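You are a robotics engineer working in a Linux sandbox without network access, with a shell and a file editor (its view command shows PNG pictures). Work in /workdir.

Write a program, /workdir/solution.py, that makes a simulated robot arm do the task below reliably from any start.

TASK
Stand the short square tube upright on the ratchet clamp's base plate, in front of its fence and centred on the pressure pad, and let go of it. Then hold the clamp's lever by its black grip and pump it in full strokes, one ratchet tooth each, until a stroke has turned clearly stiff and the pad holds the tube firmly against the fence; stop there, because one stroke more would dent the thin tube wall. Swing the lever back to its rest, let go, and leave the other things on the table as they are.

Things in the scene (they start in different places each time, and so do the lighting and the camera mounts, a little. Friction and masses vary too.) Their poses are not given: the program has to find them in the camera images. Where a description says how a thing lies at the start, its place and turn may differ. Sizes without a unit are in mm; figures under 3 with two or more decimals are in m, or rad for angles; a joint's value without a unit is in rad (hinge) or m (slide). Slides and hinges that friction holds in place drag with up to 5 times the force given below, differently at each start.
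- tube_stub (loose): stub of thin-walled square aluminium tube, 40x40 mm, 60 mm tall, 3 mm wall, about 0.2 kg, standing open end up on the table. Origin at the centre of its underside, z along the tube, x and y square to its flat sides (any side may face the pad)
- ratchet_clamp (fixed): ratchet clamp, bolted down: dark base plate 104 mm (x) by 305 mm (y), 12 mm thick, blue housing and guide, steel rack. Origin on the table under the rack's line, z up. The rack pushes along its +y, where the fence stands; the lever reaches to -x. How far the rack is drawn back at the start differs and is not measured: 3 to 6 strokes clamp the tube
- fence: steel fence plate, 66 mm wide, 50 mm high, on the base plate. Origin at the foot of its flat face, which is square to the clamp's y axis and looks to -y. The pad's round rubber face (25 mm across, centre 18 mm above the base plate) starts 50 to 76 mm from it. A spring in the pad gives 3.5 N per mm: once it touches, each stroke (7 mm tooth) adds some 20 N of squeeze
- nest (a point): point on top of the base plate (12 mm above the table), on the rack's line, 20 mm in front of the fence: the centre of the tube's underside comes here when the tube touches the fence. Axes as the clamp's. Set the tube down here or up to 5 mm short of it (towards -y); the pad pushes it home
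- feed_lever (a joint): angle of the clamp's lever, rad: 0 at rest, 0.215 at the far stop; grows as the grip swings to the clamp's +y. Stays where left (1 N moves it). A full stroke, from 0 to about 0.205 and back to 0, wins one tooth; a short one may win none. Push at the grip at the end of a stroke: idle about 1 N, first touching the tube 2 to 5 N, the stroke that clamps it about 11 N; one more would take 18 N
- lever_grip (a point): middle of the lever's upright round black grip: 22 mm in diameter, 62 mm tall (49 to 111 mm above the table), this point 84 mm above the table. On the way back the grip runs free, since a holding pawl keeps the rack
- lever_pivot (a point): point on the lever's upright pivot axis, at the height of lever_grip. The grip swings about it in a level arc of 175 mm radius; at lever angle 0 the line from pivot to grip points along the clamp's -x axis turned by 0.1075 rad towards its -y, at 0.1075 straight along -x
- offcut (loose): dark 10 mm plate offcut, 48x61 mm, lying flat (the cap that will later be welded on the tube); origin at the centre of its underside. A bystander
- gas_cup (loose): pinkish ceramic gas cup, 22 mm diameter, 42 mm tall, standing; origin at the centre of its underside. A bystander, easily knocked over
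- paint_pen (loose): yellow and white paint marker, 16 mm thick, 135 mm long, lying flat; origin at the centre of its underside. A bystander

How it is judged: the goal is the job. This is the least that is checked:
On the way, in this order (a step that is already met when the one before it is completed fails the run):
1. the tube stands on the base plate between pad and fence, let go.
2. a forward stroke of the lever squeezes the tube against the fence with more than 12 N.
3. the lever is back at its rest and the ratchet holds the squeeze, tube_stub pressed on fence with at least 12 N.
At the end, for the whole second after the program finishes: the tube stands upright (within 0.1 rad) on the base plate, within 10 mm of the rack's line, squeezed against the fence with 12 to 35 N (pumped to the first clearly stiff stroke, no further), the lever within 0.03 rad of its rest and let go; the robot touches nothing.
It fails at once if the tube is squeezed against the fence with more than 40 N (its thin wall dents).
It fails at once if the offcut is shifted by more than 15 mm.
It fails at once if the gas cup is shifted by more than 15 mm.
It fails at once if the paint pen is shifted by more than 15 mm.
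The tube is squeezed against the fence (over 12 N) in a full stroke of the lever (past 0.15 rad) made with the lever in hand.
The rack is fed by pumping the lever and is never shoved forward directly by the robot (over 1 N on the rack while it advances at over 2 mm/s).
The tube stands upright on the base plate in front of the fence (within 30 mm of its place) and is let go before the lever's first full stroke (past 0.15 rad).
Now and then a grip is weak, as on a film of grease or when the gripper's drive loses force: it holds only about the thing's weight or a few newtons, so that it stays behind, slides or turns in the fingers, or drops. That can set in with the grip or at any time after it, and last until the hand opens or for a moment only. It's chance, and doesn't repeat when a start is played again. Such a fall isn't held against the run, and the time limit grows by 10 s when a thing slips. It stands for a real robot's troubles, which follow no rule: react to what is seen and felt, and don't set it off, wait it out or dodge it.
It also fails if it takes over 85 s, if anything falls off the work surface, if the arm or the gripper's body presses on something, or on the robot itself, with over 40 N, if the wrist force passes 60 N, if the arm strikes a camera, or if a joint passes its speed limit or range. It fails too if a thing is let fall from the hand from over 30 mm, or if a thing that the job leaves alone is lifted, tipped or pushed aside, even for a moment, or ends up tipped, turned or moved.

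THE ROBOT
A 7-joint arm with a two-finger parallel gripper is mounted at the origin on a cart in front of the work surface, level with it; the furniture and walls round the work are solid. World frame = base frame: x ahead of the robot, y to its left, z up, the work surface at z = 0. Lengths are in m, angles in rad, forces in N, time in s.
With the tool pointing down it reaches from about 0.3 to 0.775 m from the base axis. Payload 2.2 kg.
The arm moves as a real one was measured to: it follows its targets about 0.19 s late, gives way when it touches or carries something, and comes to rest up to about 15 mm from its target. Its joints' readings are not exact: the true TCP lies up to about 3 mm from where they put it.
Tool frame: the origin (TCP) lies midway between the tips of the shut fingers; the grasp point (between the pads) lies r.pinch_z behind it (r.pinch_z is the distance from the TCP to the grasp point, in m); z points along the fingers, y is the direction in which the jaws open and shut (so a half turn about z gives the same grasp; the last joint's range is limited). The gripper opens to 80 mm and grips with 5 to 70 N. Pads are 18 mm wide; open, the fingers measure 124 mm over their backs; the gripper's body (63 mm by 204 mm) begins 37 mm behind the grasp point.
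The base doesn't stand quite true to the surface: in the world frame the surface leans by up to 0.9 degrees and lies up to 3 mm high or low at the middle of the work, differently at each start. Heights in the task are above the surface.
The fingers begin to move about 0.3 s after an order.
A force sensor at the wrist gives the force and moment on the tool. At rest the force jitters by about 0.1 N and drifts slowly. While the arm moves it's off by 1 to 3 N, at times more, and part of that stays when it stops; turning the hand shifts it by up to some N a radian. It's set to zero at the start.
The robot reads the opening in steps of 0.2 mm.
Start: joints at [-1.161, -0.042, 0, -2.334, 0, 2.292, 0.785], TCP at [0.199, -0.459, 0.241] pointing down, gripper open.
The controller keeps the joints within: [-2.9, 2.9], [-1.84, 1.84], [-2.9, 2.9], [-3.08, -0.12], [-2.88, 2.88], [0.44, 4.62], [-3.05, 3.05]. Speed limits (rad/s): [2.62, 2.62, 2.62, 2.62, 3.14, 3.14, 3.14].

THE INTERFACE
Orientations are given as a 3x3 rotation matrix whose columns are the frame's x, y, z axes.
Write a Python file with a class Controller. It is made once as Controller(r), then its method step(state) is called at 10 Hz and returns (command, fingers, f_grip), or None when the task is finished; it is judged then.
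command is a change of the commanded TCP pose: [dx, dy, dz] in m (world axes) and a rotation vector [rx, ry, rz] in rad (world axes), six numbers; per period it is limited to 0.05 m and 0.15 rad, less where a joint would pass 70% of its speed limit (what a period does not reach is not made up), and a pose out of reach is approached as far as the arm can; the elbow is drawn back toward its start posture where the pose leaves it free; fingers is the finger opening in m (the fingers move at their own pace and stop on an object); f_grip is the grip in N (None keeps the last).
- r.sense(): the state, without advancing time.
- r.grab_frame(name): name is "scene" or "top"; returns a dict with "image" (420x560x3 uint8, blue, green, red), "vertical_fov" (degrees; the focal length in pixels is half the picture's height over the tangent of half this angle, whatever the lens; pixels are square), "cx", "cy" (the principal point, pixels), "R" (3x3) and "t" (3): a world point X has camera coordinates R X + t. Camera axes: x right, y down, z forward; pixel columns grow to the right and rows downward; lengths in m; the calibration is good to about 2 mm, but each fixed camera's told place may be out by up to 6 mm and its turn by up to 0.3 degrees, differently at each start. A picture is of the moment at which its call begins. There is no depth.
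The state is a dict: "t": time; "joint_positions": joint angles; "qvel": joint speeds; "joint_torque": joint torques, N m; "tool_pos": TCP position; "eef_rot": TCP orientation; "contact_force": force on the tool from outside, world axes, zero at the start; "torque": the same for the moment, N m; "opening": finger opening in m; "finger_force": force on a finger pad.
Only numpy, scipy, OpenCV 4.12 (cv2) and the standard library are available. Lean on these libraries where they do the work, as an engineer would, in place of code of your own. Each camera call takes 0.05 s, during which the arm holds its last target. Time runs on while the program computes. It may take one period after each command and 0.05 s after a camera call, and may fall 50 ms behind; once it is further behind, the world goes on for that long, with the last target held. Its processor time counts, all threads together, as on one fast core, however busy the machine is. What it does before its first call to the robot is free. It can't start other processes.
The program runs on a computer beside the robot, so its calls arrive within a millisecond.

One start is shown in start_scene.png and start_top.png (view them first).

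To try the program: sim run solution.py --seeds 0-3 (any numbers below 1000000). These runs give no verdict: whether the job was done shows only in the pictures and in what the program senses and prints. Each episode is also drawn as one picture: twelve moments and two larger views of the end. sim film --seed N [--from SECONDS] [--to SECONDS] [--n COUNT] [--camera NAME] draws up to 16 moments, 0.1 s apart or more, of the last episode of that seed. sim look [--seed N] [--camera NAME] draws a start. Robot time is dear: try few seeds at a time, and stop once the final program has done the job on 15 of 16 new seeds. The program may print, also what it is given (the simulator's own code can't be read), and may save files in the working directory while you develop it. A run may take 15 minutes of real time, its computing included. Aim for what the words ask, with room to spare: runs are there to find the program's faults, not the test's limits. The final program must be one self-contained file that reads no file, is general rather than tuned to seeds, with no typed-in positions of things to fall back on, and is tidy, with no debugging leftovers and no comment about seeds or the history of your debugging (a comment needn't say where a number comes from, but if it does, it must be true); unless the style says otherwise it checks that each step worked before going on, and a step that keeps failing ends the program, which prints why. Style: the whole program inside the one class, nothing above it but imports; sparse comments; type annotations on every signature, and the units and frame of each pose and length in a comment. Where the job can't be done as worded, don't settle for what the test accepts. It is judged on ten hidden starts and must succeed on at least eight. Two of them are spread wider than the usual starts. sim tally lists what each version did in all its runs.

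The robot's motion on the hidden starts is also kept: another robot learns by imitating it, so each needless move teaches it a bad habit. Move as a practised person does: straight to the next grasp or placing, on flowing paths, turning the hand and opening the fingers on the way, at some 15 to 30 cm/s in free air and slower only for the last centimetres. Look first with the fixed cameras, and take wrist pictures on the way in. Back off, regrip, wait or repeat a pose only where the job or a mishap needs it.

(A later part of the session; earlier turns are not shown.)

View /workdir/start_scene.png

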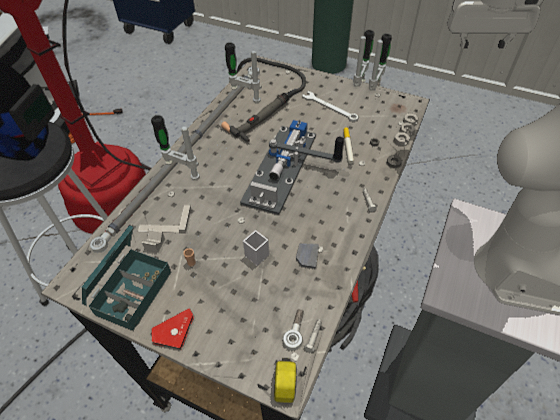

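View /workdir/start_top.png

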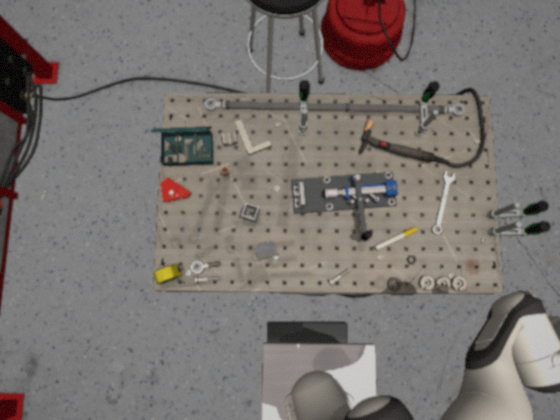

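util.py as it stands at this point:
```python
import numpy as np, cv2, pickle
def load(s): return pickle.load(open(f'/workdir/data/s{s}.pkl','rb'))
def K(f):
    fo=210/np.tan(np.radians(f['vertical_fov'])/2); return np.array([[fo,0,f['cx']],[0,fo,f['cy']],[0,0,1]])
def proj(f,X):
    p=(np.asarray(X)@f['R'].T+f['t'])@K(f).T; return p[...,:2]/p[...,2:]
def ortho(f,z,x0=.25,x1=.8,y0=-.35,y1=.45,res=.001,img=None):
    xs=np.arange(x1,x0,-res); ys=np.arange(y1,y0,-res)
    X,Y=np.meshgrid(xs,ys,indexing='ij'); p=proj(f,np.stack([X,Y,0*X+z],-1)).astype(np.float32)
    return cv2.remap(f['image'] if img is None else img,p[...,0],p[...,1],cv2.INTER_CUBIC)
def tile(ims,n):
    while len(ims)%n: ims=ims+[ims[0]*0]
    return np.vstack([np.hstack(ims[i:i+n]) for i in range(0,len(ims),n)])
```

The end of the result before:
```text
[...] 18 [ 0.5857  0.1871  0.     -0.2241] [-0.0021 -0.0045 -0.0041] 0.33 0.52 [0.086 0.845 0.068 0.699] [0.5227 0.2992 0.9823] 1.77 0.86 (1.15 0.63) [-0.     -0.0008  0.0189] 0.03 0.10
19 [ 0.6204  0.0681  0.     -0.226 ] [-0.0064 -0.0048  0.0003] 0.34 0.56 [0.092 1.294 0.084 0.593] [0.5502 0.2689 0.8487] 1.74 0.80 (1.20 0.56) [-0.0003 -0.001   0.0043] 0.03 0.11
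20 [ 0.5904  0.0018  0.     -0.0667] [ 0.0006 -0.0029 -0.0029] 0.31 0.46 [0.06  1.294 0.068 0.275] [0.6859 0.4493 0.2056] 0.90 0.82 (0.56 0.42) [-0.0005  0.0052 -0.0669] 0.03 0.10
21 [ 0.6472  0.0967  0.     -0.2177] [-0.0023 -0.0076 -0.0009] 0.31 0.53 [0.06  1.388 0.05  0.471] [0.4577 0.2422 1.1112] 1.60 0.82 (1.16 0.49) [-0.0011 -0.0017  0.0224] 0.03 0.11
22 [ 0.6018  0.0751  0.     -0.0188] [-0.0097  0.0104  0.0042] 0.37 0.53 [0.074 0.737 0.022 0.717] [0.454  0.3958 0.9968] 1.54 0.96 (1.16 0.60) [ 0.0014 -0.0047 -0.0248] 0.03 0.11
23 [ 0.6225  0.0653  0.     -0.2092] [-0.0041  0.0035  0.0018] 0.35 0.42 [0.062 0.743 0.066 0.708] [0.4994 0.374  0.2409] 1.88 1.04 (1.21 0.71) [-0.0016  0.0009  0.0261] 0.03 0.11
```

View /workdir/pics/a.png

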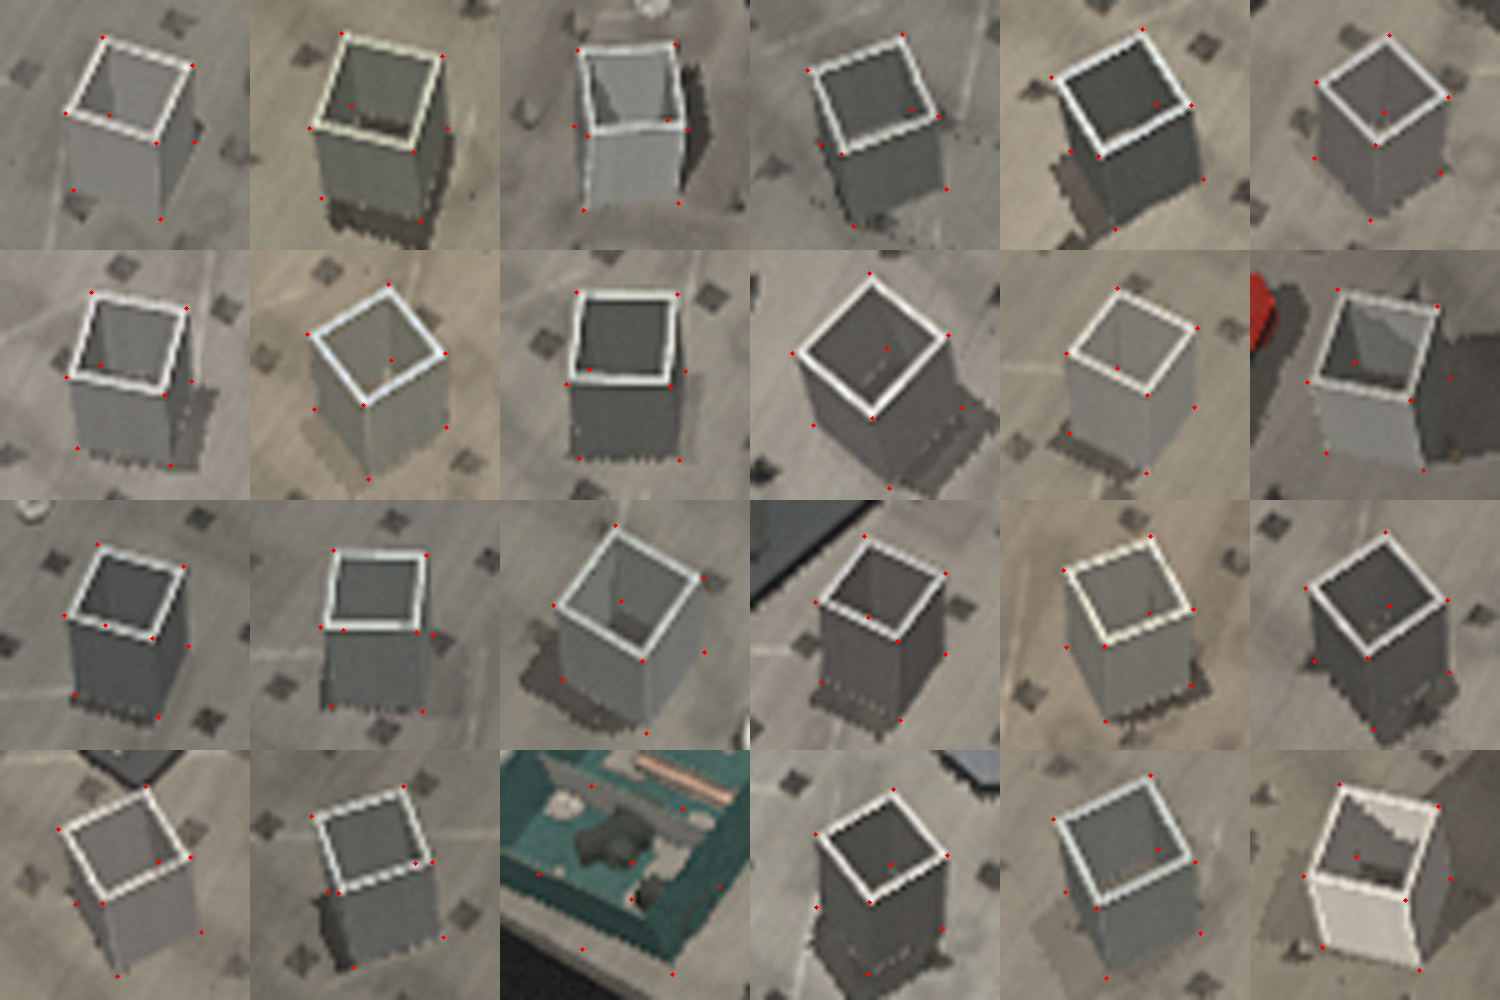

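```bash
cd /workdir; mkdir -p logs; cat > exp1.txt <<'E'

    def step(self, state):
        self.s = state
        if not hasattr(self,'plan'):
            self.plan=self._job(); self.log=[]; self.frames=[]; self.tag=''
            self.cmd=state['tool_pos'].copy(); self.cmdR=Rotation.from_matrix(state['eef_rot'])
            self.ref=np.r_[self.cmd,np.arctan2(state['eef_rot'][1,0],state['eef_rot'][0,0])]
            self.hist=[self.ref]*3; self.bias=np.zeros(6); self.fingers=.08; self.grip=40
        try: out=next(self.plan)
        except StopIteration: out=None
        self.log.append(dict(state,ref=self.ref.copy(),cmd=self.cmd.copy(),cmdR=self.cmdR.as_matrix(),tag=self.tag,fingers=self.fingers))
        if out is None:
            import pickle; pickle.dump((self.log,self.frames,self.info),open('/workdir/logs/exp.pkl','wb'))
        return out
    def snap(self): self.frames.append((self.tag,self.r.sense(),self.r.grab_frame('scene')))
    @staticmethod
    def _down(yaw): return Rotation.from_euler('xz',[np.pi,yaw])
    def _tick(self, ref, gain=0.0):
        past=self.hist[-2]
        err=np.r_[past[:3]-self.s['tool_pos'],(self._down(past[3])*Rotation.from_matrix(self.s['eef_rot']).inv()).as_rotvec()]
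        self.bias=np.clip(self.bias+gain*err,-np.r_[[.025]*3,[.08]*3],np.r_[[.025]*3,[.08]*3])
        self.ref=np.array(ref,float); self.hist.append(self.ref)
        p=self.ref[:3]+self.bias[:3]; R=Rotation.from_rotvec(self.bias[3:])*self._down(ref[3])
        d=np.r_[p-self.cmd,(R*self.cmdR.inv()).as_rotvec()]; self.cmd,self.cmdR=p,R
        return d,self.fingers,self.grip
    def _path(self, points, yaw, speed=.27, end=0.0):
        from scipy.interpolate import BSpline
        pts=np.vstack([self.ref[:3],points]); k=min(2,len(pts)-1)
        c=BSpline(np.r_[[0]*k,np.linspace(0,1,len(pts)-k+1),[1]*k],pts,k)(np.linspace(0,1,200))
        s=np.r_[0,np.cumsum(np.linalg.norm(np.diff(c,axis=0),axis=1))]; L=s[-1]
        d=0;v=0;out=[]; y0=self.ref[3]
        while d<L:
            v=min(v+.05,speed,max(np.sqrt(2*.2*(L-d))-.02,.02)); d=min(L,d+.1*v); u=min(1,d/L/.85)
            out.append(np.r_[[np.interp(d,s,c[:,i]) for i in range(3)],y0+(yaw-y0)*u*u*(3-2*u)])
        return out
    def _job(self):
        T,S=self._view('top'),self._view('scene')
        a,b,_,_=self._find_clamp(T,S); tube=self._find_tube(T,S,(b-a)[:3])[0][0]; ang=self._lever_angle(T,a)[0]
        clamp=(a+b)/2; self.info=dict(a=a,b=b,tube=tube.copy(),ang=ang); tube[:3]+=(clamp-b)[:3]
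        py=clamp[3]+np.pi/2; gy=py-(py-tube[3])%(np.pi/2)
        g=tube[:3]+[0,0,.033]; self.tag='reach'
        for p in self._path([[.42,-.15,.24],g+[0,0,.16],g],gy): yield self._tick(p,.15)
        self.tag='settle'
        for i in range(8): yield self._tick(self.ref,.3)
        self.fingers=0; self.tag='close'
        for i in range(10): yield self._tick(self.ref,.1)
        self.snap(); self.tag='carry'
        at=lambda x,y,z:self._place(np.array([x,y,z]),clamp)
        for i,p in enumerate(self._path([g+[0,0,.09],at(0,-.01,.033+.09),at(0,-.01,.033+.05)],py,.2)):
            if i%3==0:self.snap()
            yield self._tick(p,.15)
        self.tag='hover'
        for i in range(5): yield self._tick(self.ref,.3)
        self.snap(); f0=self.s['contact_force']; ey=at(0,1,0)-at(0,0,0); self.tag='fence'
        for i in range(20):
            if (f0-self.s['contact_force'])@ey>4: break
            yield self._tick(self.ref+np.r_[ey*.0015,0])
        for i in range(3): yield self._tick(self.ref)
        self.snap(); self.tag='lower'
        for i in range(3): yield self._tick(self.ref-np.r_[ey*.002,0])
        f0=self.s['contact_force']
        for i in range(30):
            if (self.s['contact_force']-f0)[2]>5: break
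            yield self._tick(self.ref-[0,0,.003,0])
        for i in range(3): yield self._tick(self.ref)
        self.snap(); self.fingers=.07; self.tag='open'
        for i in range(8): yield self._tick(self.ref)
        arc=lambda t:np.r_[self._place(self._grip_at(t),clamp)-[0,0,.0],clamp[3]]
        G=arc(ang)[:3]; self.tag='tolever'
        for p in self._path([self.ref[:3]+[0,0,.11],G+[0,0,.08],G],clamp[3]): yield self._tick(p,.15)
        for i in range(3): yield self._tick(self.ref,.3)
        self.snap(); self.fingers=0; self.tag='close2'
        for i in range(11): yield self._tick(self.ref)
        t=ang; f0=self.s['contact_force']
        for k in range(4):
            self.tag='back'
            for i in range(40):
                if (self.s['contact_force']-f0)@ey>7: break
                t-=.015; yield self._tick(arc(t))
            self.tag='fwd'
            for i in range(40):
                if (self.s['contact_force']-f0)@ey<-13: break
                t+=.015; yield self._tick(arc(t))
            self.snap()
E
cat vis.py exp1.txt > exp1.py; sim run exp1.py --seeds 0; ls pics
```

```text
seed 0: ran (41.93 s, 0.18 s of it while the program computed)
  peaks (forces smoothed over 0.04 s; joint_speed as a share of its limit): {'wrist_N': 17.82, 'joint_speed': 0.56}
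seed 0 drawn, picture: /workdir/pics/film_26_0.png
1 run
a.png
b.png
c.png
d.png
film_26_0.png
look_1.png
```

View /workdir/pics/film_26_0.png

```bash
cd /workdir; python3 -c "import matplotlib" ; cat > dump.py <<'E'
from util import *
from scipy.spatial.transform import Rotation as Ro
np.set_printoptions(precision=1,suppress=True,linewidth=190,formatter={'float':lambda x:'%6.1f'%x})
log,fr,info=pickle.load(open('logs/exp.pkl','rb')); c=(info['a']+info['b'])/2; R=Ro.from_euler('z',c[3]).as_matrix()
for l in log:
    print('%5.2f %-7s'%(l['t'],l['tag']),(l['tool_pos']-c[:3])@R*1e3,(l['ref'][:3]-l['tool_pos'])@R*1e3,(l['cmd']-l['ref'][:3])@R*1e3,l['contact_force']@R,(Ro.from_euler('xz',[np.pi,l['ref'][3]])*Ro.from_matrix(l['eef_rot']).inv()).as_rotvec()*1e3,'%.1f %.0f'%(l['opening']*1e3,l['finger_force']))
E
python3 dump.py > logs/d.txt; head -175 logs/d.txt
```

```bash
cd /workdir; tail -n +176 logs/d.txt | cut -c1-112
```

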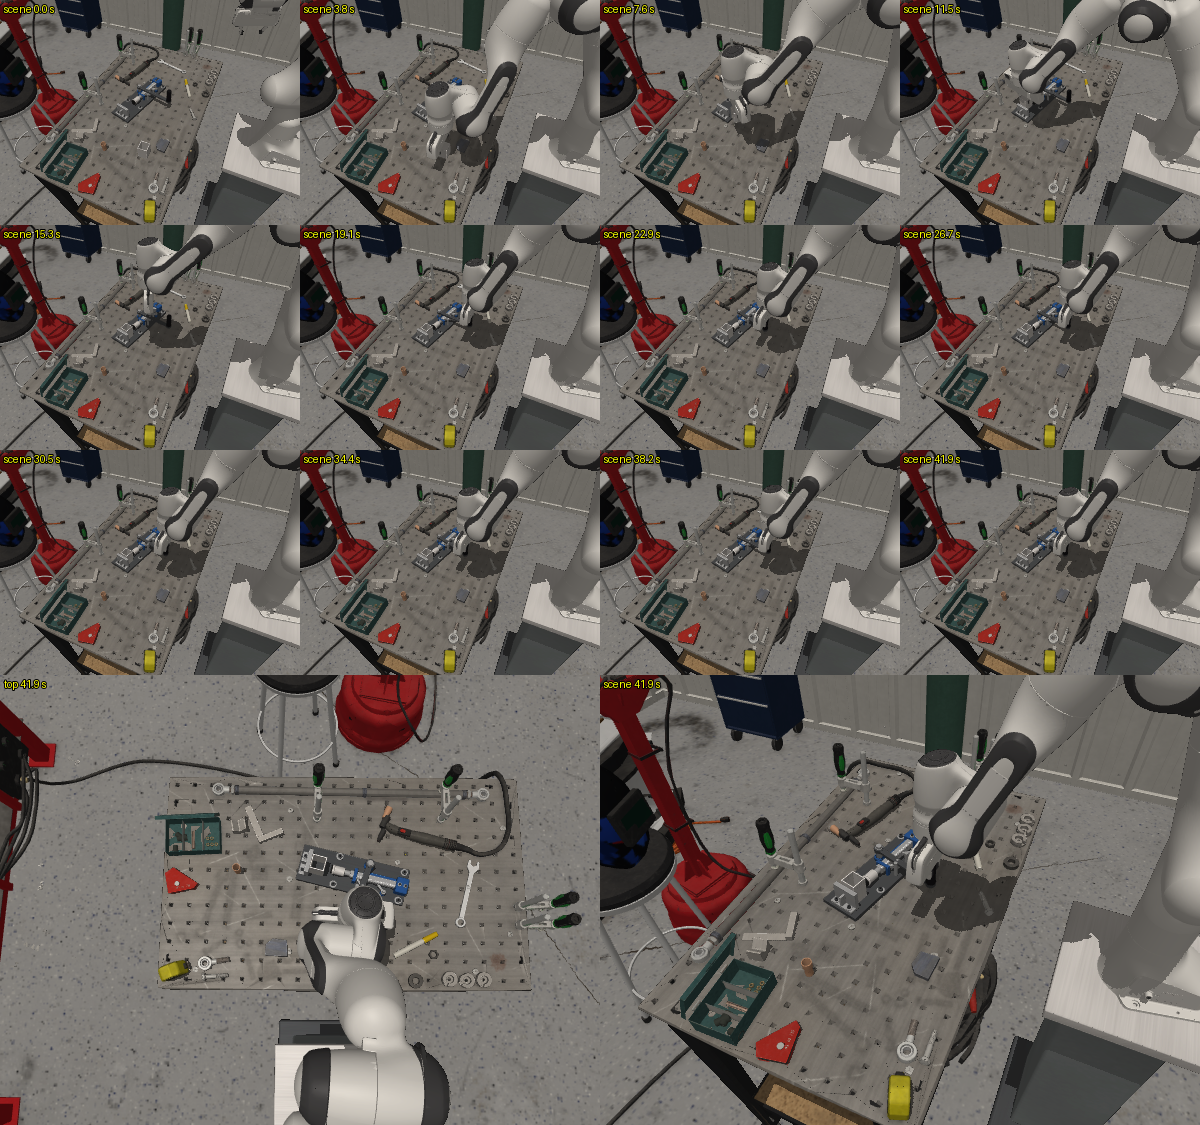

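```text
 0.00 reach   [-295.2 -594.2  240.2] [   1.8    4.7   -0.0] [   0.0    0.0    0.0] [   0.0    0.0    0.0] [  -2.2   -0.9    0.2] 80.4 0
 0.38 reach   [-295.2 -594.2  240.2] [   5.5   14.0   -0.0] [   0.0   -0.0    0.0] [   0.1   -0.2   -0.0] [  -2.2   -0.9    1.5] 80.4 0
 0.48 reach   [-295.2 -593.7  239.8] [  10.8   27.4    0.3] [   0.3    0.6    0.1] [  -0.1   -0.7   -0.2] [  -3.0   -1.4    5.4] 80.4 0
 0.58 reach   [-293.7 -590.6  238.3] [  16.4   43.1    1.8] [   0.9    2.2    0.3] [  -1.7   -0.7   -0.7] [  -6.1   -3.0   12.4] 80.4 0
 0.68 reach   [-289.5 -582.9  236.0] [  20.8   58.8    3.9] [   1.6    4.7    1.0] [  -2.1   -1.0   -0.1] [ -11.0   -6.2   28.1] 80.0 0
 0.78 reach   [-282.2 -568.8  234.4] [  22.6   70.2    5.3] [   2.3    7.9    1.8] [  -2.1   -1.1   -0.0] [ -15.3  -10.3   49.4] 80.0 0
 0.88 reach   [-272.3 -548.3  234.0] [  21.5   75.2    5.4] [   2.9   11.5    2.7] [  -1.3   -2.0   -0.8] [ -17.0  -15.3   70.5] 80.0 0
 0.98 reach   [-260.8 -521.9  234.7] [  18.5   74.5    4.2] [   3.1   15.0    3.5] [  -1.0   -1.5   -1.3] [ -16.4  -18.3   90.0] 80.0 0
 1.08 reach   [-249.2 -492.1  236.2] [  15.1   70.4    2.3] [   2.8   17.9    3.9] [  -0.9    0.9    0.4] [ -13.6  -18.5  107.0] 80.0 0
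 1.18 reach   [-239.1 -461.2  237.8] [  12.8   65.3    0.2] [   2.4   19.9    4.1] [   0.2   -0.4    0.0] [  -9.5  -17.4  121.9] 80.0 0
 1.28 reach   [-230.9 -430.8  238.9] [  11.9   60.8   -1.6] [   1.9   21.3    4.1] [  -2.1   -0.1    0.4] [  -5.0  -15.5  134.7] 80.0 0
 1.38 reach   [-224.0 -401.5  239.4] [  12.0   57.6   -2.9] [   1.5   22.1    3.8] [  -0.8    1.9   -0.0] [  -0.7  -13.2  145.5] 80.0 0
 1.48 reach   [-217.9 -373.4  239.3] [  12.4   55.7   -3.8] [   1.4   22.6    3.5] [  -1.2    0.3    0.5] [   3.1  -10.8  154.4] 80.0 0
 1.58 reach   [-212.1 -346.1  238.8] [  12.6   54.7   -4.3] [   1.4   22.9    3.2] [  -1.9    0.7    0.4] [   6.7   -8.6  163.3] 80.0 0
 1.68 reach   [-206.4 -319.1  237.9] [  12.2   54.2   -4.6] [   1.5   23.2    2.8] [  -2.3   -0.7   -0.4] [  10.0   -6.7  171.3] 80.0 0
 1.78 reach   [-200.8 -292.2  236.8] [  11.4   53.8   -4.8] [   1.7   23.3    2.5] [  -4.3   -0.4   -0.6] [  12.9   -4.9  177.5] 80.0 0
 1.88 reach   [-195.6 -265.4  235.7] [  10.1   53.7   -5.2] [   1.9   23.4    2.1] [  -1.5   -0.9   -0.8] [  15.1   -2.8  178.8] 80.0 0
 1.98 reach   [-191.5 -238.9  235.2] [   9.1   54.0   -6.5] [   2.2   23.4    1.6] [  -2.2   -1.4   -0.2] [  17.6    0.5  174.9] 80.0 0
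 2.08 reach   [-188.7 -212.7  234.7] [   8.5   54.6   -8.0] [   2.7   23.6    1.0] [  -3.0   -1.4   -0.0] [  20.4    4.8  167.2] 80.0 0
 2.18 reach   [-187.3 -186.7  233.1] [   8.2   55.5   -8.6] [   3.4   23.9    0.3] [  -4.4   -1.4   -0.6] [  22.9    8.7  156.7] 80.0 0
 2.28 reach   [-186.2 -160.8  230.7] [   7.0   56.4   -8.8] [   4.3   24.3   -0.3] [  -2.8   -0.1    0.3] [  23.9   11.4  144.1] 80.0 0
 2.38 reach   [-184.9 -134.5  228.2] [   4.1   56.9   -9.2] [   5.2   24.8   -0.8] [  -4.1   -2.8   -1.1] [  21.8   13.4  130.4] 80.0 0
 2.48 reach   [-183.7 -107.8  225.6] [  -0.4   56.8   -9.8] [   5.9   25.3   -1.4] [  -4.1   -2.7   -0.7] [  16.8   14.3  115.8] 80.0 0
 2.58 reach   [-183.4  -80.6  222.6] [  -4.5   56.0  -11.4] [   6.3   25.7   -1.9] [  -3.9   -2.4    0.1] [   9.7   14.0   99.9] 80.0 0
 2.68 reach   [-184.4  -53.4  219.2] [  -7.2   54.7  -14.5] [   6.3   26.1   -2.4] [  -4.0   -2.6   -1.1] [   1.0   12.4   79.4] 80.0 0
 2.78 reach   [-186.8  -26.8  215.2] [  -8.5   53.2  -19.6] [   6.1   26.4   -3.0] [  -2.4   -2.2   -2.0] [  -6.2   10.4   52.1] 80.0 0
 2.88 reach   [-189.9   -1.2  210.3] [  -8.8   51.3  -26.4] [   5.9   26.8   -3.9] [  -3.5   -4.1    0.4] [  -7.9    9.1   26.0] 80.0 0
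 2.98 reach   [-193.6   23.9  203.7] [  -8.1   46.7  -33.7] [   5.6   27.2   -5.1] [  -3.9   -4.2    0.6] [  -5.9    8.9    0.9] 80.0 0
 3.08 reach   [-197.6   48.1  194.8] [  -6.5   39.2  -40.2] [   5.5   27.2   -6.7] [  -3.8   -1.5    1.0] [  -2.3    9.3  -22.4] 80.0 0
 3.18 reach   [-201.4   70.6  183.1] [  -4.6   29.8  -44.8] [   5.5   27.2   -8.7] [  -4.3   -3.9   -0.3] [   0.7    9.5  -40.5] 80.0 0
 3.28 reach   [-205.1   90.9  168.7] [  -2.4   19.3  -46.7] [   5.6   26.6  -10.8] [  -3.9   -3.1   -0.0] [   1.1    8.3  -49.5] 80.0 0
 3.38 reach   [-208.1  108.0  152.1] [  -0.3    9.2  -45.7] [   6.0   25.5  -12.9] [  -4.7   -3.0   -0.5] [  -0.9    5.6  -50.2] 80.0 0
 3.48 reach   [-209.8  120.5  134.0] [   0.7    1.5  -42.1] [   6.3   23.9  -14.7] [  -4.8   -1.8   -0.3] [  -3.7    1.6  -45.2] 80.0 0
 3.58 reach   [-210.4  129.1  115.1] [   0.8   -3.9  -36.2] [   6.6   22.2  -16.0] [  -4.3   -3.1   -0.2] [  -6.3   -3.2  -37.6] 80.0 0
 3.68 reach   [-210.4  134.4   96.4] [   0.5   -7.2  -29.0] [   6.8   20.3  -16.6] [  -4.2   -3.1    0.0] [  -7.9   -7.8  -29.4] 80.0 0
 3.78 reach   [-210.2  137.3   79.2] [   0.1   -9.0  -21.4] [   6.9   18.5  -16.7] [  -4.0   -3.7    0.5] [  -8.5  -11.5  -21.9] 80.0 0
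 3.88 reach   [-209.9  138.7   64.1] [  -0.2   -9.7  -14.2] [   6.9   16.7  -16.2] [  -3.5   -3.1   -0.6] [  -8.2  -13.7  -15.6] 80.0 0
 3.98 reach   [-209.7  139.0   51.5] [  -0.5   -9.7   -7.9] [   6.8   15.1  -15.3] [  -4.9   -3.1    0.2] [  -7.3  -14.4  -10.7] 80.0 0
 4.08 reach   [-209.4  138.7   41.7] [  -0.8   -9.2   -2.6] [   6.7   13.7  -14.0] [  -3.9   -3.7   -0.3] [  -6.1  -13.8   -7.0] 80.0 0
 4.18 reach   [-209.1  137.9   34.3] [  -1.1   -8.4    1.8] [   6.6   12.4  -12.6] [  -3.9   -3.8   -0.6] [  -4.8  -12.4   -4.3] 80.0 0
 4.28 reach   [-208.8  137.0   29.3] [  -1.4   -7.5    4.9] [   6.4   11.3  -11.2] [  -4.0   -3.2   -0.6] [  -3.0  -10.1   -3.2] 80.0 0
 4.38 reach   [-208.4  136.0   26.3] [  -1.9   -6.5    6.7] [   6.1   10.3   -9.7] [  -5.0   -3.3   -0.8] [  -0.7   -7.1   -3.3] 80.0 0
 4.48 settle  [-207.6  135.2   24.9] [  -2.6   -5.7    8.1] [   5.3    8.6   -6.9] [  -4.4   -3.0   -0.5] [   1.9   -3.8   -3.7] 80.0 0
 4.58 settle  [-206.8  134.7   24.6] [  -3.5   -5.2    8.4] [   4.3    7.0   -4.4] [  -4.1   -3.2   -0.3] [   4.3   -0.4   -4.1] 80.0 0
 4.68 settle  [-206.1  134.4   24.4] [  -4.1   -4.9    8.6] [   3.0    5.5   -1.8] [  -4.7   -3.7    0.3] [   6.1    2.1   -4.5] 80.0 0
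 4.78 settle  [-205.7  134.1   24.3] [  -4.6   -4.6    8.7] [   1.7    4.2    0.8] [  -4.5   -3.4   -0.4] [   6.6    3.3   -2.5] 80.0 0
 4.88 settle  [-205.5  134.0   24.3] [  -4.8   -4.5    8.7] [   0.2    2.8    3.4] [  -4.3   -3.3   -0.3] [   5.5    2.8    3.4] 80.0 0
 4.98 settle  [-205.6  133.9   25.1] [  -4.6   -4.4    7.9] [  -1.1    1.5    5.8] [  -4.1   -3.0   -0.5] [   3.6    2.1    9.4] 80.0 0
 5.08 settle  [-206.4  133.3   26.9] [  -3.9   -3.8    6.1] [  -2.3    0.3    7.6] [  -4.1   -3.2   -0.7] [   1.4    1.6   11.6] 80.0 0
 5.18 settle  [-207.4  132.4   29.4] [  -2.8   -2.9    3.6] [  -3.2   -0.5    8.7] [  -4.3   -3.9   -0.5] [  -0.6    1.6   11.1] 80.0 0
 5.28 close   [-208.5  131.2   31.9] [  -1.7   -1.7    1.1] [  -3.3   -0.7    8.8] [  -3.8   -3.4   -0.4] [  -2.0    2.0    8.9] 80.0 0
 5.38 close   [-209.6  130.0   34.1] [  -0.6   -0.5   -1.1] [  -3.4   -0.8    8.7] [  -4.3   -2.8   -0.1] [  -2.5    2.5    6.1] 80.0 0
 5.48 close   [-210.5  129.0   35.6] [   0.3    0.5   -2.6] [  -3.4   -0.7    8.5] [  -4.2   -3.4   -0.1] [  -2.4    2.7    4.0] 80.0 0
 5.58 close   [-211.1  128.4   36.2] [   0.9    1.1   -3.2] [  -3.3   -0.6    8.1] [  -4.2   -3.3   -0.2] [  -2.0    2.4    2.7] 80.0 0
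 5.68 close   [-211.5  128.2   36.2] [   1.3    1.3   -3.2] [  -3.1   -0.5    7.8] [  -4.0   -3.2   -0.0] [  -1.4    1.8    1.9] 73.9 0
 5.78 close   [-211.7  128.1   36.0] [   1.5    1.4   -3.0] [  -3.0   -0.3    7.5] [  -4.0   -3.4   -0.3] [  -0.9    1.2    1.3] 64.3 0
 5.88 close   [-211.8  128.0   35.8] [   1.6    1.5   -2.8] [  -2.8   -0.2    7.2] [  -4.0   -3.3   -0.2] [  -0.4    0.8    1.0] 54.4 0
 5.98 close   [-211.9  128.1   35.6] [   1.7    1.4   -2.6] [  -2.7   -0.0    7.0] [  -4.4   -2.8    0.2] [  -0.1    0.4    0.7] 44.4 0
 6.08 close   [-212.1  128.3   35.6] [   1.9    1.2   -2.6] [  -2.5    0.1    6.7] [  -4.3   -2.9    0.2] [   0.0    0.1    0.5] 39.9 40
 6.18 close   [-212.1  128.3   35.6] [   1.9    1.3   -2.6] [  -2.3    0.2    6.4] [  -4.5   -3.2    0.7] [   0.2   -0.0    0.4] 39.9 40
 6.28 carry   [-212.1  128.3   35.6] [   1.9    1.2    2.4] [  -2.0    0.4    6.1] [  -4.8   -3.2    0.6] [   0.4   -0.2    1.7] 39.9 40
 6.48 carry   [-212.1  128.3   35.6] [   2.6    0.7   12.4] [  -1.8    0.6    5.7] [  -4.3   -2.9   -0.2] [   0.8   -0.2   11.4] 39.9 40
 6.58 carry   [-212.0  128.3   35.7] [   5.2   -1.0   26.9] [  -1.5    0.8    6.0] [  -4.3   -3.1   -2.6] [   0.2   -0.4   42.9] 39.9 40
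 6.68 carry   [-211.2  128.7   37.2] [  11.4   -6.1   43.5] [  -1.2    0.8    7.6] [  -3.8   -3.1   -3.2] [  -2.5    1.2  108.3] 39.9 40
 6.83 carry   [-207.1  130.6   47.7] [  18.1  -15.2   48.1] [  -1.2    0.3    9.9] [  -4.0   -3.4   -2.8] [  -9.1   11.5  178.9] 39.9 40
 6.93 carry   [-203.5  129.6   59.2] [  28.3  -23.4   47.7] [  -0.6   -0.7   13.1] [  -5.1   -2.5   -2.5] [  -8.0   14.5  255.6] 39.9 40
 7.03 carry   [-196.8  124.4   75.2] [  37.1  -28.4   39.4] [   0.6   -2.1   16.2] [  -4.0   -4.1   -2.6] [  -4.9   16.1  316.4] 39.9 40
 7.18 carry   [-180.0  110.2  101.8] [  36.4  -24.9   17.5] [   1.3   -2.7   16.9] [  -5.0   -3.7   -0.7] [  -2.3   20.1  324.2] 39.9 40
 7.28 carry   [-168.4   99.3  114.9] [  41.3  -25.0    7.0] [   2.6   -3.2   16.9] [  -4.5   -4.9   -2.4] [  -0.6   22.0  366.1] 39.9 40
 7.38 carry   [-155.2   87.9  124.1] [  44.7  -24.6   -1.2] [   4.3   -3.6   16.2] [  -5.0   -5.0   -1.5] [   1.2   21.1  375.9] 39.9 40
 7.53 carry   [-133.4   69.5  133.3] [  39.6  -17.3  -10.4] [   5.3   -2.9   14.4] [  -3.5   -5.8   -2.2] [   3.0   19.4  314.6] 39.9 40
 7.63 carry   [-121.1   59.2  136.7] [  44.0  -18.0  -14.6] [   6.9   -2.2   12.4] [  -4.8   -6.8   -2.6] [   3.7   18.1  306.9] 39.9 40
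 7.73 carry   [-107.7   50.0  138.0] [  46.2  -19.2  -17.2] [   8.9   -1.9   10.1] [  -5.0   -5.9   -1.8] [   3.4   15.4  259.5] 39.9 40
 7.88 carry   [ -84.7   36.1  135.8] [  37.3  -14.6  -17.1] [  10.1   -1.1    8.1] [  -2.8   -7.3   -1.0] [   0.8   10.5  147.1] 39.9 40
 7.98 carry   [ -71.2   28.3  132.4] [  36.1  -15.0  -16.5] [  11.6   -0.8    6.3] [  -4.1   -8.8   -2.4] [  -1.6    6.6   94.2] 39.9 40
 8.08 carry   [ -57.5   21.3  128.6] [  33.0  -15.0  -16.3] [  13.1   -0.8    4.9] [  -2.7   -7.3   -2.1] [  -4.7    3.3   32.0] 39.9 40
 8.23 carry   [ -37.8   11.8  122.3] [  21.9  -11.3  -14.3] [  13.5   -0.5    3.9] [  -2.1   -8.7   -1.5] [ -10.2    0.4  -28.3] 39.9 40
 8.33 carry   [ -27.5    6.8  117.9] [  18.5  -10.8  -14.8] [  13.9   -0.6    3.1] [  -1.7   -9.9   -1.6] [ -12.3   -1.1  -45.5] 39.9 40
 8.43 carry   [ -17.9    1.8  113.3] [  13.5   -8.9  -15.6] [  14.2   -0.8    2.3] [  -2.7   -9.3   -2.1] [ -11.8   -1.7  -51.8] 39.9 40
 8.58 carry   [  -5.8   -5.0  105.6] [   4.1   -3.9  -13.0] [  13.7   -0.7    1.9] [  -1.9   -8.5   -3.1] [  -8.9   -1.9  -50.1] 39.9 40
 8.68 carry   [  -0.7   -7.8  100.4] [   0.2   -1.8  -11.9] [  13.2   -0.5    1.5] [  -2.1   -8.8   -2.9] [  -7.7   -3.3  -46.2] 39.9 40
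 8.78 carry   [   2.8  -10.3   95.2] [  -2.9    0.4   -9.4] [  12.5   -0.3    1.1] [  -1.0   -7.9   -2.4] [  -6.7   -6.1  -41.0] 39.9 40
 8.93 carry   [   5.3  -13.2   88.0] [  -5.3    3.2   -4.1] [  11.6    0.2    1.2] [  -3.2   -8.8   -2.4] [  -5.6  -12.4  -35.5] 39.9 40
 9.03 carry   [   5.7  -14.2   84.7] [  -5.7    4.2   -1.7] [  10.8    0.8    1.4] [  -2.3   -9.2   -1.7] [  -5.2  -15.9  -33.9] 39.9 40
 9.13 hover   [   5.4  -14.8   82.4] [  -5.4    4.8    0.6] [   9.1    2.3    1.8] [  -2.3   -8.7   -2.3] [  -3.7  -18.8  -33.6] 39.9 40
 9.23 hover   [   4.9  -14.7   81.2] [  -4.9    4.7    1.8] [   7.6    3.7    2.3] [  -2.6   -8.6   -2.4] [  -1.5  -20.7  -34.6] 39.9 40
 9.33 hover   [   4.5  -13.8   80.9] [  -4.5    3.8    2.1] [   6.3    4.8    2.9] [  -2.1   -8.4   -2.2] [   0.1  -20.9  -31.7] 39.9 40
 9.43 hover   [   4.6  -11.8   81.1] [  -4.6    1.8    1.9] [   4.9    5.4    3.5] [  -2.5   -8.4   -2.1] [   1.1  -18.0  -24.7] 39.9 40
 9.53 hover   [   5.0   -9.5   81.3] [  -5.0   -0.5    1.7] [   3.4    5.2    4.0] [  -1.8   -8.4   -2.7] [   1.6  -12.7  -16.4] 39.9 40
 9.63 fence   [   5.2   -7.5   81.1] [  -5.2   -1.0    1.9] [   3.4    5.2    4.0] [  -1.9   -8.4   -2.2] [   1.6   -7.0   -8.5] 39.9 40
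 9.78 fence   [   4.5   -6.2   79.6] [  -4.5   -0.8    3.4] [   3.4    5.2    4.0] [  -2.5   -8.7   -2.6] [   1.3   -1.4   -0.2] 39.9 40
 9.88 fence   [   4.0   -6.0   78.9] [  -4.0    0.5    4.1] [   3.4    5.2    4.0] [  -2.4   -8.9   -2.5] [   1.4   -0.7    2.3] 39.9 40
 9.98 fence   [   3.8   -5.3   78.9] [  -3.8    1.3    4.1] [   3.4    5.2    4.0] [  -2.5   -8.7   -2.2] [   1.3   -0.3    3.6] 39.9 40
10.08 fence   [   3.5   -4.2   78.9] [  -3.5    1.7    4.1] [   3.4    5.2    4.0] [  -2.4   -8.1   -2.2] [   1.2   -0.0    4.1] 39.9 40
10.18 fence   [   3.1   -2.7   78.8] [  -3.1    1.7    4.2] [   3.4    5.2    4.0] [  -2.3   -8.1   -2.4] [   1.1   -0.0    4.2] 39.9 40
10.28 fence   [   2.7   -1.6   78.8] [  -2.7    2.1    4.2] [   3.4    5.2    4.0] [  -2.5   -9.9   -2.2] [   1.9   -0.1    3.9] 39.9 40
10.38 fence   [   2.6   -1.6   78.7] [  -2.6    3.6    4.3] [   3.4    5.2    4.0] [  -2.4   -9.7   -2.3] [   3.3   -0.1    4.1] 39.9 40
10.48 fence   [   2.6   -1.5   78.6] [  -2.6    5.0    4.4] [   3.4    5.2    4.0] [  -2.0  -10.2   -2.0] [   4.5   -0.1    4.2] 39.9 40
10.58 fence   [   2.5   -1.5   78.6] [  -2.5    6.5    4.4] [   3.4    5.2    4.0] [  -2.2  -10.9   -1.8] [   5.7   -0.1    4.3] 39.9 40
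10.68 fence   [   2.5   -1.4   78.5] [  -2.5    7.9    4.5] [   3.4    5.2    4.0] [  -1.9  -11.2   -1.5] [   7.0   -0.1    4.4] 39.9 40
10.78 fence   [   2.5   -1.3   78.5] [  -2.5    9.3    4.5] [   3.4    5.2    4.0] [  -2.2  -12.2   -1.5] [   8.3   -0.1    4.4] 39.9 40
10.88 fence   [   2.4   -1.3   78.4] [  -2.4    9.3    4.6] [   3.4    5.2    4.0] [  -2.2  -12.4   -1.1] [   9.6   -0.0    4.5] 39.9 40
10.98 fence   [   2.4   -1.2   78.4] [  -2.4    9.2    4.6] [   3.4    5.2    4.0] [  -1.9  -12.8   -1.4] [  10.9   -0.0    4.6] 39.9 40
11.08 fence   [   2.4   -1.2   78.4] [  -2.4    9.2    4.6] [   3.4    5.2    4.0] [  -2.0  -13.1   -1.6] [  11.8   -0.0    4.7] 39.9 40
11.18 lower   [   2.4   -1.2   78.3] [  -2.4    7.2    4.7] [   3.4    5.2    4.0] [  -2.2  -12.9   -1.7] [  12.2   -0.0    5.2] 39.9 40
11.33 lower   [   2.3   -1.3   78.3] [  -2.3    5.3    4.7] [   3.4    5.2    4.0] [  -2.5  -12.9   -1.6] [  12.5   -0.1    6.0] 39.9 40
11.43 lower   [   2.4   -1.3   78.3] [  -2.4    3.3    4.7] [   3.4    5.2    4.0] [  -2.9  -12.0   -1.8] [  12.1   -0.2    7.1] 39.9 40
11.53 lower   [   2.4   -1.4   78.3] [  -2.4    3.4    1.7] [   3.4    5.2    4.0] [  -3.2  -11.7   -2.2] [  11.3   -0.3    8.7] 39.9 40
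11.63 lower   [   2.4   -1.5   78.3] [  -2.4    3.5   -1.3] [   3.4    5.2    4.0] [  -3.0  -11.0   -2.2] [  10.2   -0.4   10.6] 39.9 40
11.73 lower   [   2.4   -1.6   78.3] [  -2.4    3.6   -4.3] [   3.4    5.2    4.0] [  -2.4  -10.7   -2.4] [   9.5   -0.5   11.9] 39.9 40
11.83 lower   [   2.3   -1.6   78.2] [  -2.3    3.6   -7.2] [   3.4    5.2    4.0] [  -2.3  -10.7   -2.1] [   9.3   -0.7   12.8] 39.9 40
11.93 lower   [   2.2   -1.6   77.8] [  -2.2    3.6   -9.8] [   3.4    5.2    4.0] [  -1.7  -10.6   -1.7] [   9.2   -0.5   13.4] 39.9 40
12.03 lower   [   1.8   -1.6   76.4] [  -1.8    3.6  -11.4] [   3.4    5.2    4.0] [  -2.1  -11.2   -2.2] [   9.1   -0.4   13.8] 39.9 40
12.13 lower   [   1.4   -1.6   73.8] [  -1.4    3.6  -11.8] [   3.4    5.2    4.0] [  -2.3  -10.7   -2.1] [   9.0   -0.7   14.1] 39.9 40
12.23 lower   [   1.1   -1.7   70.5] [  -1.1    3.7  -11.5] [   3.4    5.2    4.0] [  -2.5  -10.3   -1.6] [   8.8   -1.0   14.4] 39.9 40
12.33 lower   [   0.7   -1.7   67.0] [  -0.7    3.7  -11.0] [   3.4    5.2    4.0] [  -2.5   -9.9   -1.3] [   8.6   -1.3   14.7] 39.9 40
12.43 lower   [   0.4   -1.7   63.7] [  -0.4    3.7  -10.7] [   3.4    5.2    4.0] [  -2.9  -10.2   -1.7] [   8.4   -1.4   15.1] 39.9 40
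12.53 lower   [   0.1   -1.7   60.6] [  -0.1    3.7  -10.6] [   3.4    5.2    4.0] [  -2.5   -9.5   -1.6] [   8.1   -1.5   15.4] 39.9 40
12.63 lower   [  -0.2   -1.7   57.7] [   0.2    3.7  -10.7] [   3.4    5.2    4.0] [  -2.8  -10.1   -1.4] [   7.9   -1.5   15.7] 39.9 40
12.73 lower   [  -0.5   -1.7   54.8] [   0.5    3.7  -10.8] [   3.4    5.2    4.0] [  -2.7  -10.6   -1.7] [   7.7   -1.4   16.0] 39.9 40
12.83 lower   [  -0.8   -1.7   51.9] [   0.8    3.7  -10.9] [   3.4    5.2    4.0] [  -2.5  -10.3   -1.5] [   7.4   -1.4   16.3] 39.9 40
12.93 lower   [  -1.2   -1.7   48.9] [   1.2    3.7  -10.9] [   3.4    5.2    4.0] [  -2.4  -10.5   -1.8] [   7.2   -1.4   16.6] 39.9 40
13.03 lower   [  -1.5   -1.7   46.0] [   1.5    3.7   -8.0] [   3.4    5.2    4.0] [  -7.7  -12.7   16.3] [   6.9   -1.2   16.8] 39.9 40
13.13 lower   [  -1.0   -1.7   46.1] [   1.0    3.7   -8.1] [   3.4    5.2    4.0] [  -3.5  -10.7    2.0] [   6.7    1.2   17.4] 39.9 40
13.23 lower   [  -1.0   -1.7   46.1] [   1.0    3.7   -8.1] [   3.4    5.2    4.0] [  -3.5  -10.8    1.9] [   6.8    1.2   17.7] 39.9 40
13.33 open    [  -1.0   -1.7   46.1] [   1.0    3.7   -8.1] [   3.4    5.2    4.0] [  -3.7  -10.9    1.9] [   6.9    1.2   17.9] 39.9 40
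13.48 open    [  -1.0   -1.7   46.1] [   1.0    3.7   -8.1] [   3.4    5.2    4.0] [  -4.0  -10.9    2.2] [   6.9    1.2   18.2] 39.9 40
13.58 open    [  -1.0   -1.7   46.1] [   1.0    3.7   -8.1] [   3.4    5.2    4.0] [  -3.8  -10.9    2.3] [   7.0    1.2   18.4] 39.9 40
13.68 open    [  -1.0   -1.7   46.1] [   1.0    3.7   -8.1] [   3.4    5.2    4.0] [  -3.7  -10.8    2.4] [   7.0    1.2   18.7] 39.9 40
13.78 open    [  -0.9   -0.4   45.7] [   0.9    2.4   -7.7] [   3.4    5.2    4.0] [  -2.3   -8.2    0.3] [   5.4    3.4   18.9] 45.9 0
13.88 open    [  -1.6    1.8   44.8] [   1.6    0.2   -6.8] [   3.4    5.2    4.0] [  -2.8   -8.3   -0.3] [   4.0    4.3   17.2] 55.6 0
13.98 open    [  -2.1    3.2   44.2] [   2.1   -1.2   -6.2] [   3.4    5.2    4.0] [  -3.1   -8.1    0.5] [   3.4    4.4   15.8] 65.4 0
14.08 open    [  -2.3    3.6   43.9] [   2.3   -1.6   -5.9] [   3.4    5.2    4.0] [  -2.9   -8.0    0.1] [   3.0    4.4   15.5] 69.4 0
14.18 tolever [  -2.2    3.6   43.9] [   2.2   -1.6   -0.9] [   3.7    5.0    3.2] [  -2.7   -8.1    0.0] [   2.9    4.5   14.3] 69.9 0
14.28 tolever [  -2.2    3.4   43.9] [   1.8   -1.8    9.1] [   4.0    4.8    2.3] [  -2.9   -8.1   -0.1] [   2.9    4.5    2.5] 69.9 0
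14.38 tolever [  -1.8    3.4   44.2] [   0.4   -3.0   23.7] [   4.3    4.5    2.1] [  -2.9   -8.5   -0.4] [   2.9    5.1  -36.2] 69.9 0
14.48 tolever [  -0.1    3.7   45.6] [  -4.5   -6.5   41.7] [   4.3    4.2    3.2] [  -2.9   -8.0   -0.5] [   2.1    8.7 -120.1] 69.9 0
14.58 tolever [   3.0    3.6   50.7] [ -14.4  -13.6   59.6] [   3.6    3.7    5.8] [  -2.6   -7.9   -2.4] [   1.0   17.2 -257.8] 70.1 0
14.68 tolever [   6.5    2.2   62.2] [ -29.8  -24.6   68.7] [   1.9    3.0    9.5] [  -3.0   -7.7   -1.4] [   3.0   25.4 -412.6] 70.1 0
14.78 tolever [   8.3   -1.5   81.3] [ -47.2  -37.3   64.0] [  -1.0    1.7   13.9] [  -2.3   -7.2    0.1] [   7.0   27.0 -542.6] 70.1 0
14.88 tolever [   5.1   -8.9  106.1] [ -60.9  -47.7   47.0] [  -5.3   -0.3   17.6] [  -2.8   -8.4   -2.1] [  12.8   25.4 -636.8] 70.1 0
14.98 tolever [  -4.5  -21.0  131.9] [ -67.5  -52.6   24.3] [ -10.4   -3.0   19.6] [  -4.2   -6.0   -0.7] [  18.5   22.5 -691.8] 70.1 0
15.08 tolever [ -20.4  -38.2  153.5] [ -66.7  -51.2    3.1] [ -15.7   -5.7   19.6] [  -4.8   -4.3    1.0] [  22.4   18.8 -705.2] 70.1 0
15.18 tolever [ -41.1  -59.0  167.3] [ -59.7  -44.7  -12.8] [ -20.4   -7.9   17.9] [  -4.1   -3.8    0.8] [  21.0   13.8 -675.4] 70.1 0
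15.28 tolever [ -65.3  -80.6  173.1] [ -47.4  -35.7  -23.4] [ -23.5   -9.2   15.4] [  -4.3   -4.6    0.4] [  12.3    0.9 -605.9] 70.1 0
15.38 tolever [ -89.9  -99.7  173.0] [ -32.6  -26.9  -30.9] [ -23.4   -9.4   12.7] [  -4.2   -6.0    0.9] [   1.0  -14.1 -514.5] 70.1 0
15.48 tolever [-111.3 -114.9  168.5] [ -18.5  -19.3  -35.9] [ -23.4   -9.5    9.8] [  -5.4   -4.4    1.6] [  -7.1  -19.9 -420.9] 70.1 0
15.58 tolever [-128.6 -127.1  160.4] [  -6.0  -12.0  -38.2] [ -22.5   -9.4    7.1] [  -4.4   -5.1    0.4] [ -11.5  -20.2 -341.9] 70.1 0
15.68 tolever [-141.5 -137.0  149.7] [   4.2   -5.1  -37.3] [ -20.7   -9.0    4.5] [  -3.6   -3.4   -0.3] [ -11.8  -17.8 -294.1] 69.9 0
15.78 tolever [-151.0 -144.5  138.4] [  12.1    0.8  -34.4] [ -18.2   -8.2    2.1] [  -4.1   -2.5   -0.4] [  -9.4  -14.1 -272.2] 69.9 0
15.88 tolever [-157.3 -149.9  128.2] [  17.6    5.4  -31.1] [ -15.3   -7.0   -0.3] [  -4.0   -2.8   -0.4] [  -5.1   -9.2 -262.9] 69.9 0
15.98 tolever [-160.0 -153.4  118.5] [  20.1    8.5  -26.6] [ -12.1   -5.6   -2.4] [  -4.5   -3.0   -0.1] [   0.8   -5.5 -258.0] 70.1 0
16.08 tolever [-160.1 -154.4  109.1] [  20.0    9.4  -20.8] [  -9.0   -4.1   -4.2] [  -3.1   -3.2   -0.1] [   5.2   -3.2 -254.7] 70.1 0
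16.18 tolever [-160.0 -153.7   99.8] [  19.8    8.7  -13.7] [  -6.0   -2.8   -5.4] [  -4.1   -3.5   -0.0] [   7.3   -2.0 -251.6] 70.1 0
16.28 tolever [-159.3 -152.3   91.8] [  19.1    7.3   -7.7] [  -3.1   -1.7   -6.0] [  -4.5   -3.3   -0.7] [   8.0   -2.3 -249.5] 70.1 0
16.38 tolever [-157.1 -150.8   86.1] [  17.0    5.7   -2.1] [  -0.6   -0.8   -5.9] [  -4.9   -3.5   -0.4] [   8.0   -2.7 -248.1] 70.1 0
16.48 tolever [-154.0 -149.4   82.5] [  13.8    4.4    1.5] [   3.6    0.5   -5.4] [  -3.7   -2.8   -0.8] [   7.5   -2.6 -246.9] 70.1 0
16.58 tolever [-150.7 -148.4   80.5] [  10.5    3.4    3.5] [   6.7    1.5   -4.4] [  -4.4   -2.9   -0.6] [   6.9   -2.3 -246.2] 70.1 0
16.68 tolever [-146.8 -147.5   80.1] [   6.7    2.4    3.9] [   8.7    2.2   -3.2] [  -5.1   -2.9   -0.5] [   6.5    0.6 -245.4] 70.1 0
16.78 close2  [-142.6 -146.5   80.7] [   2.5    1.4    3.3] [   8.7    2.2   -3.2] [  -4.4   -3.0   -0.4] [   6.4    5.6 -244.8] 70.1 0
16.93 close2  [-137.6 -145.3   82.0] [  -2.5    0.2    2.0] [   8.7    2.2   -3.2] [  -3.2   -3.4   -0.3] [   6.2   12.5 -244.4] 70.1 0
17.03 close2  [-136.3 -145.0   82.3] [  -3.9   -0.1    1.7] [   8.7    2.2   -3.2] [  -4.1   -3.3    0.2] [   5.9   14.4 -244.2] 70.1 0
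17.13 close2  [-136.0 -144.9   82.2] [  -4.1   -0.2    1.8] [   8.7    2.2   -3.2] [  -4.1   -3.0    0.2] [   5.2   14.7 -244.0] 70.1 0
17.23 close2  [-136.1 -144.8   82.1] [  -4.1   -0.3    1.9] [   8.7    2.2   -3.2] [  -4.2   -3.4    0.1] [   4.2   14.7 -243.7] 63.8 0
17.33 close2  [-136.1 -144.7   82.1] [  -4.0   -0.4    1.9] [   8.7    2.2   -3.2] [  -4.2   -3.1   -0.3] [   3.4   14.8 -243.5] 54.2 0
17.43 close2  [-136.1 -144.6   82.0] [  -4.0   -0.5    2.0] [   8.7    2.2   -3.2] [  -4.1   -3.3   -0.4] [   2.5   14.9 -243.2] 44.4 0
17.53 close2  [-136.2 -144.5   82.0] [  -4.0   -0.5    2.0] [   8.7    2.2   -3.2] [  -4.1   -3.3   -0.7] [   1.7   15.0 -242.9] 34.3 0
17.63 close2  [-136.2 -144.5   81.9] [  -3.9   -0.6    2.1] [   8.7    2.2   -3.2] [  -4.2   -3.2   -0.7] [   0.9   15.2 -242.6] 24.4 0
17.73 close2  [-136.1 -144.6   81.9] [  -4.0   -0.4    2.1] [   8.7    2.2   -3.2] [  -5.3   -3.7    0.7] [   0.3   15.3 -241.9] 21.3 40
17.83 close2  [-136.1 -144.6   81.9] [  -4.0   -0.4    2.1] [   8.7    2.2   -3.2] [  -6.2   -3.7    2.3] [  -0.4   15.5 -241.5] 21.3 40
17.93 back    [-136.1 -144.6   81.9] [  -3.9   -3.1    2.1] [   8.7    2.2   -3.2] [  -6.8   -3.7    4.0] [  -1.1   15.6 -241.2] 21.3 40
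18.03 back    [-136.1 -144.6   81.8] [  -3.7   -5.7    2.2] [   8.7    2.2   -3.2] [  -7.5   -3.7    5.3] [  -1.7   15.7 -240.8] 21.3 40
18.13 back    [-136.1 -144.7   81.8] [  -3.5   -8.3    2.2] [   8.7    2.2   -3.2] [  -8.1   -2.4    6.0] [  -2.4   15.9 -240.4] 21.3 40
18.23 back    [-136.1 -144.7   81.8] [  -3.3  -10.8    2.2] [   8.7    2.2   -3.2] [  -8.1   -1.5    5.6] [  -3.1   16.1 -240.9] 21.3 40
18.33 back    [-136.1 -145.0   81.8] [  -3.0  -13.2    2.2] [   8.7    2.2   -3.2] [  -8.5   -1.0    6.1] [  -3.9   16.3 -241.7] 21.3 40
Traceback (most recent call last):
  File "<string>", line 1, in <module>
    import matplotlib
ModuleNotFoundError: No module named 'matplotlib'
```

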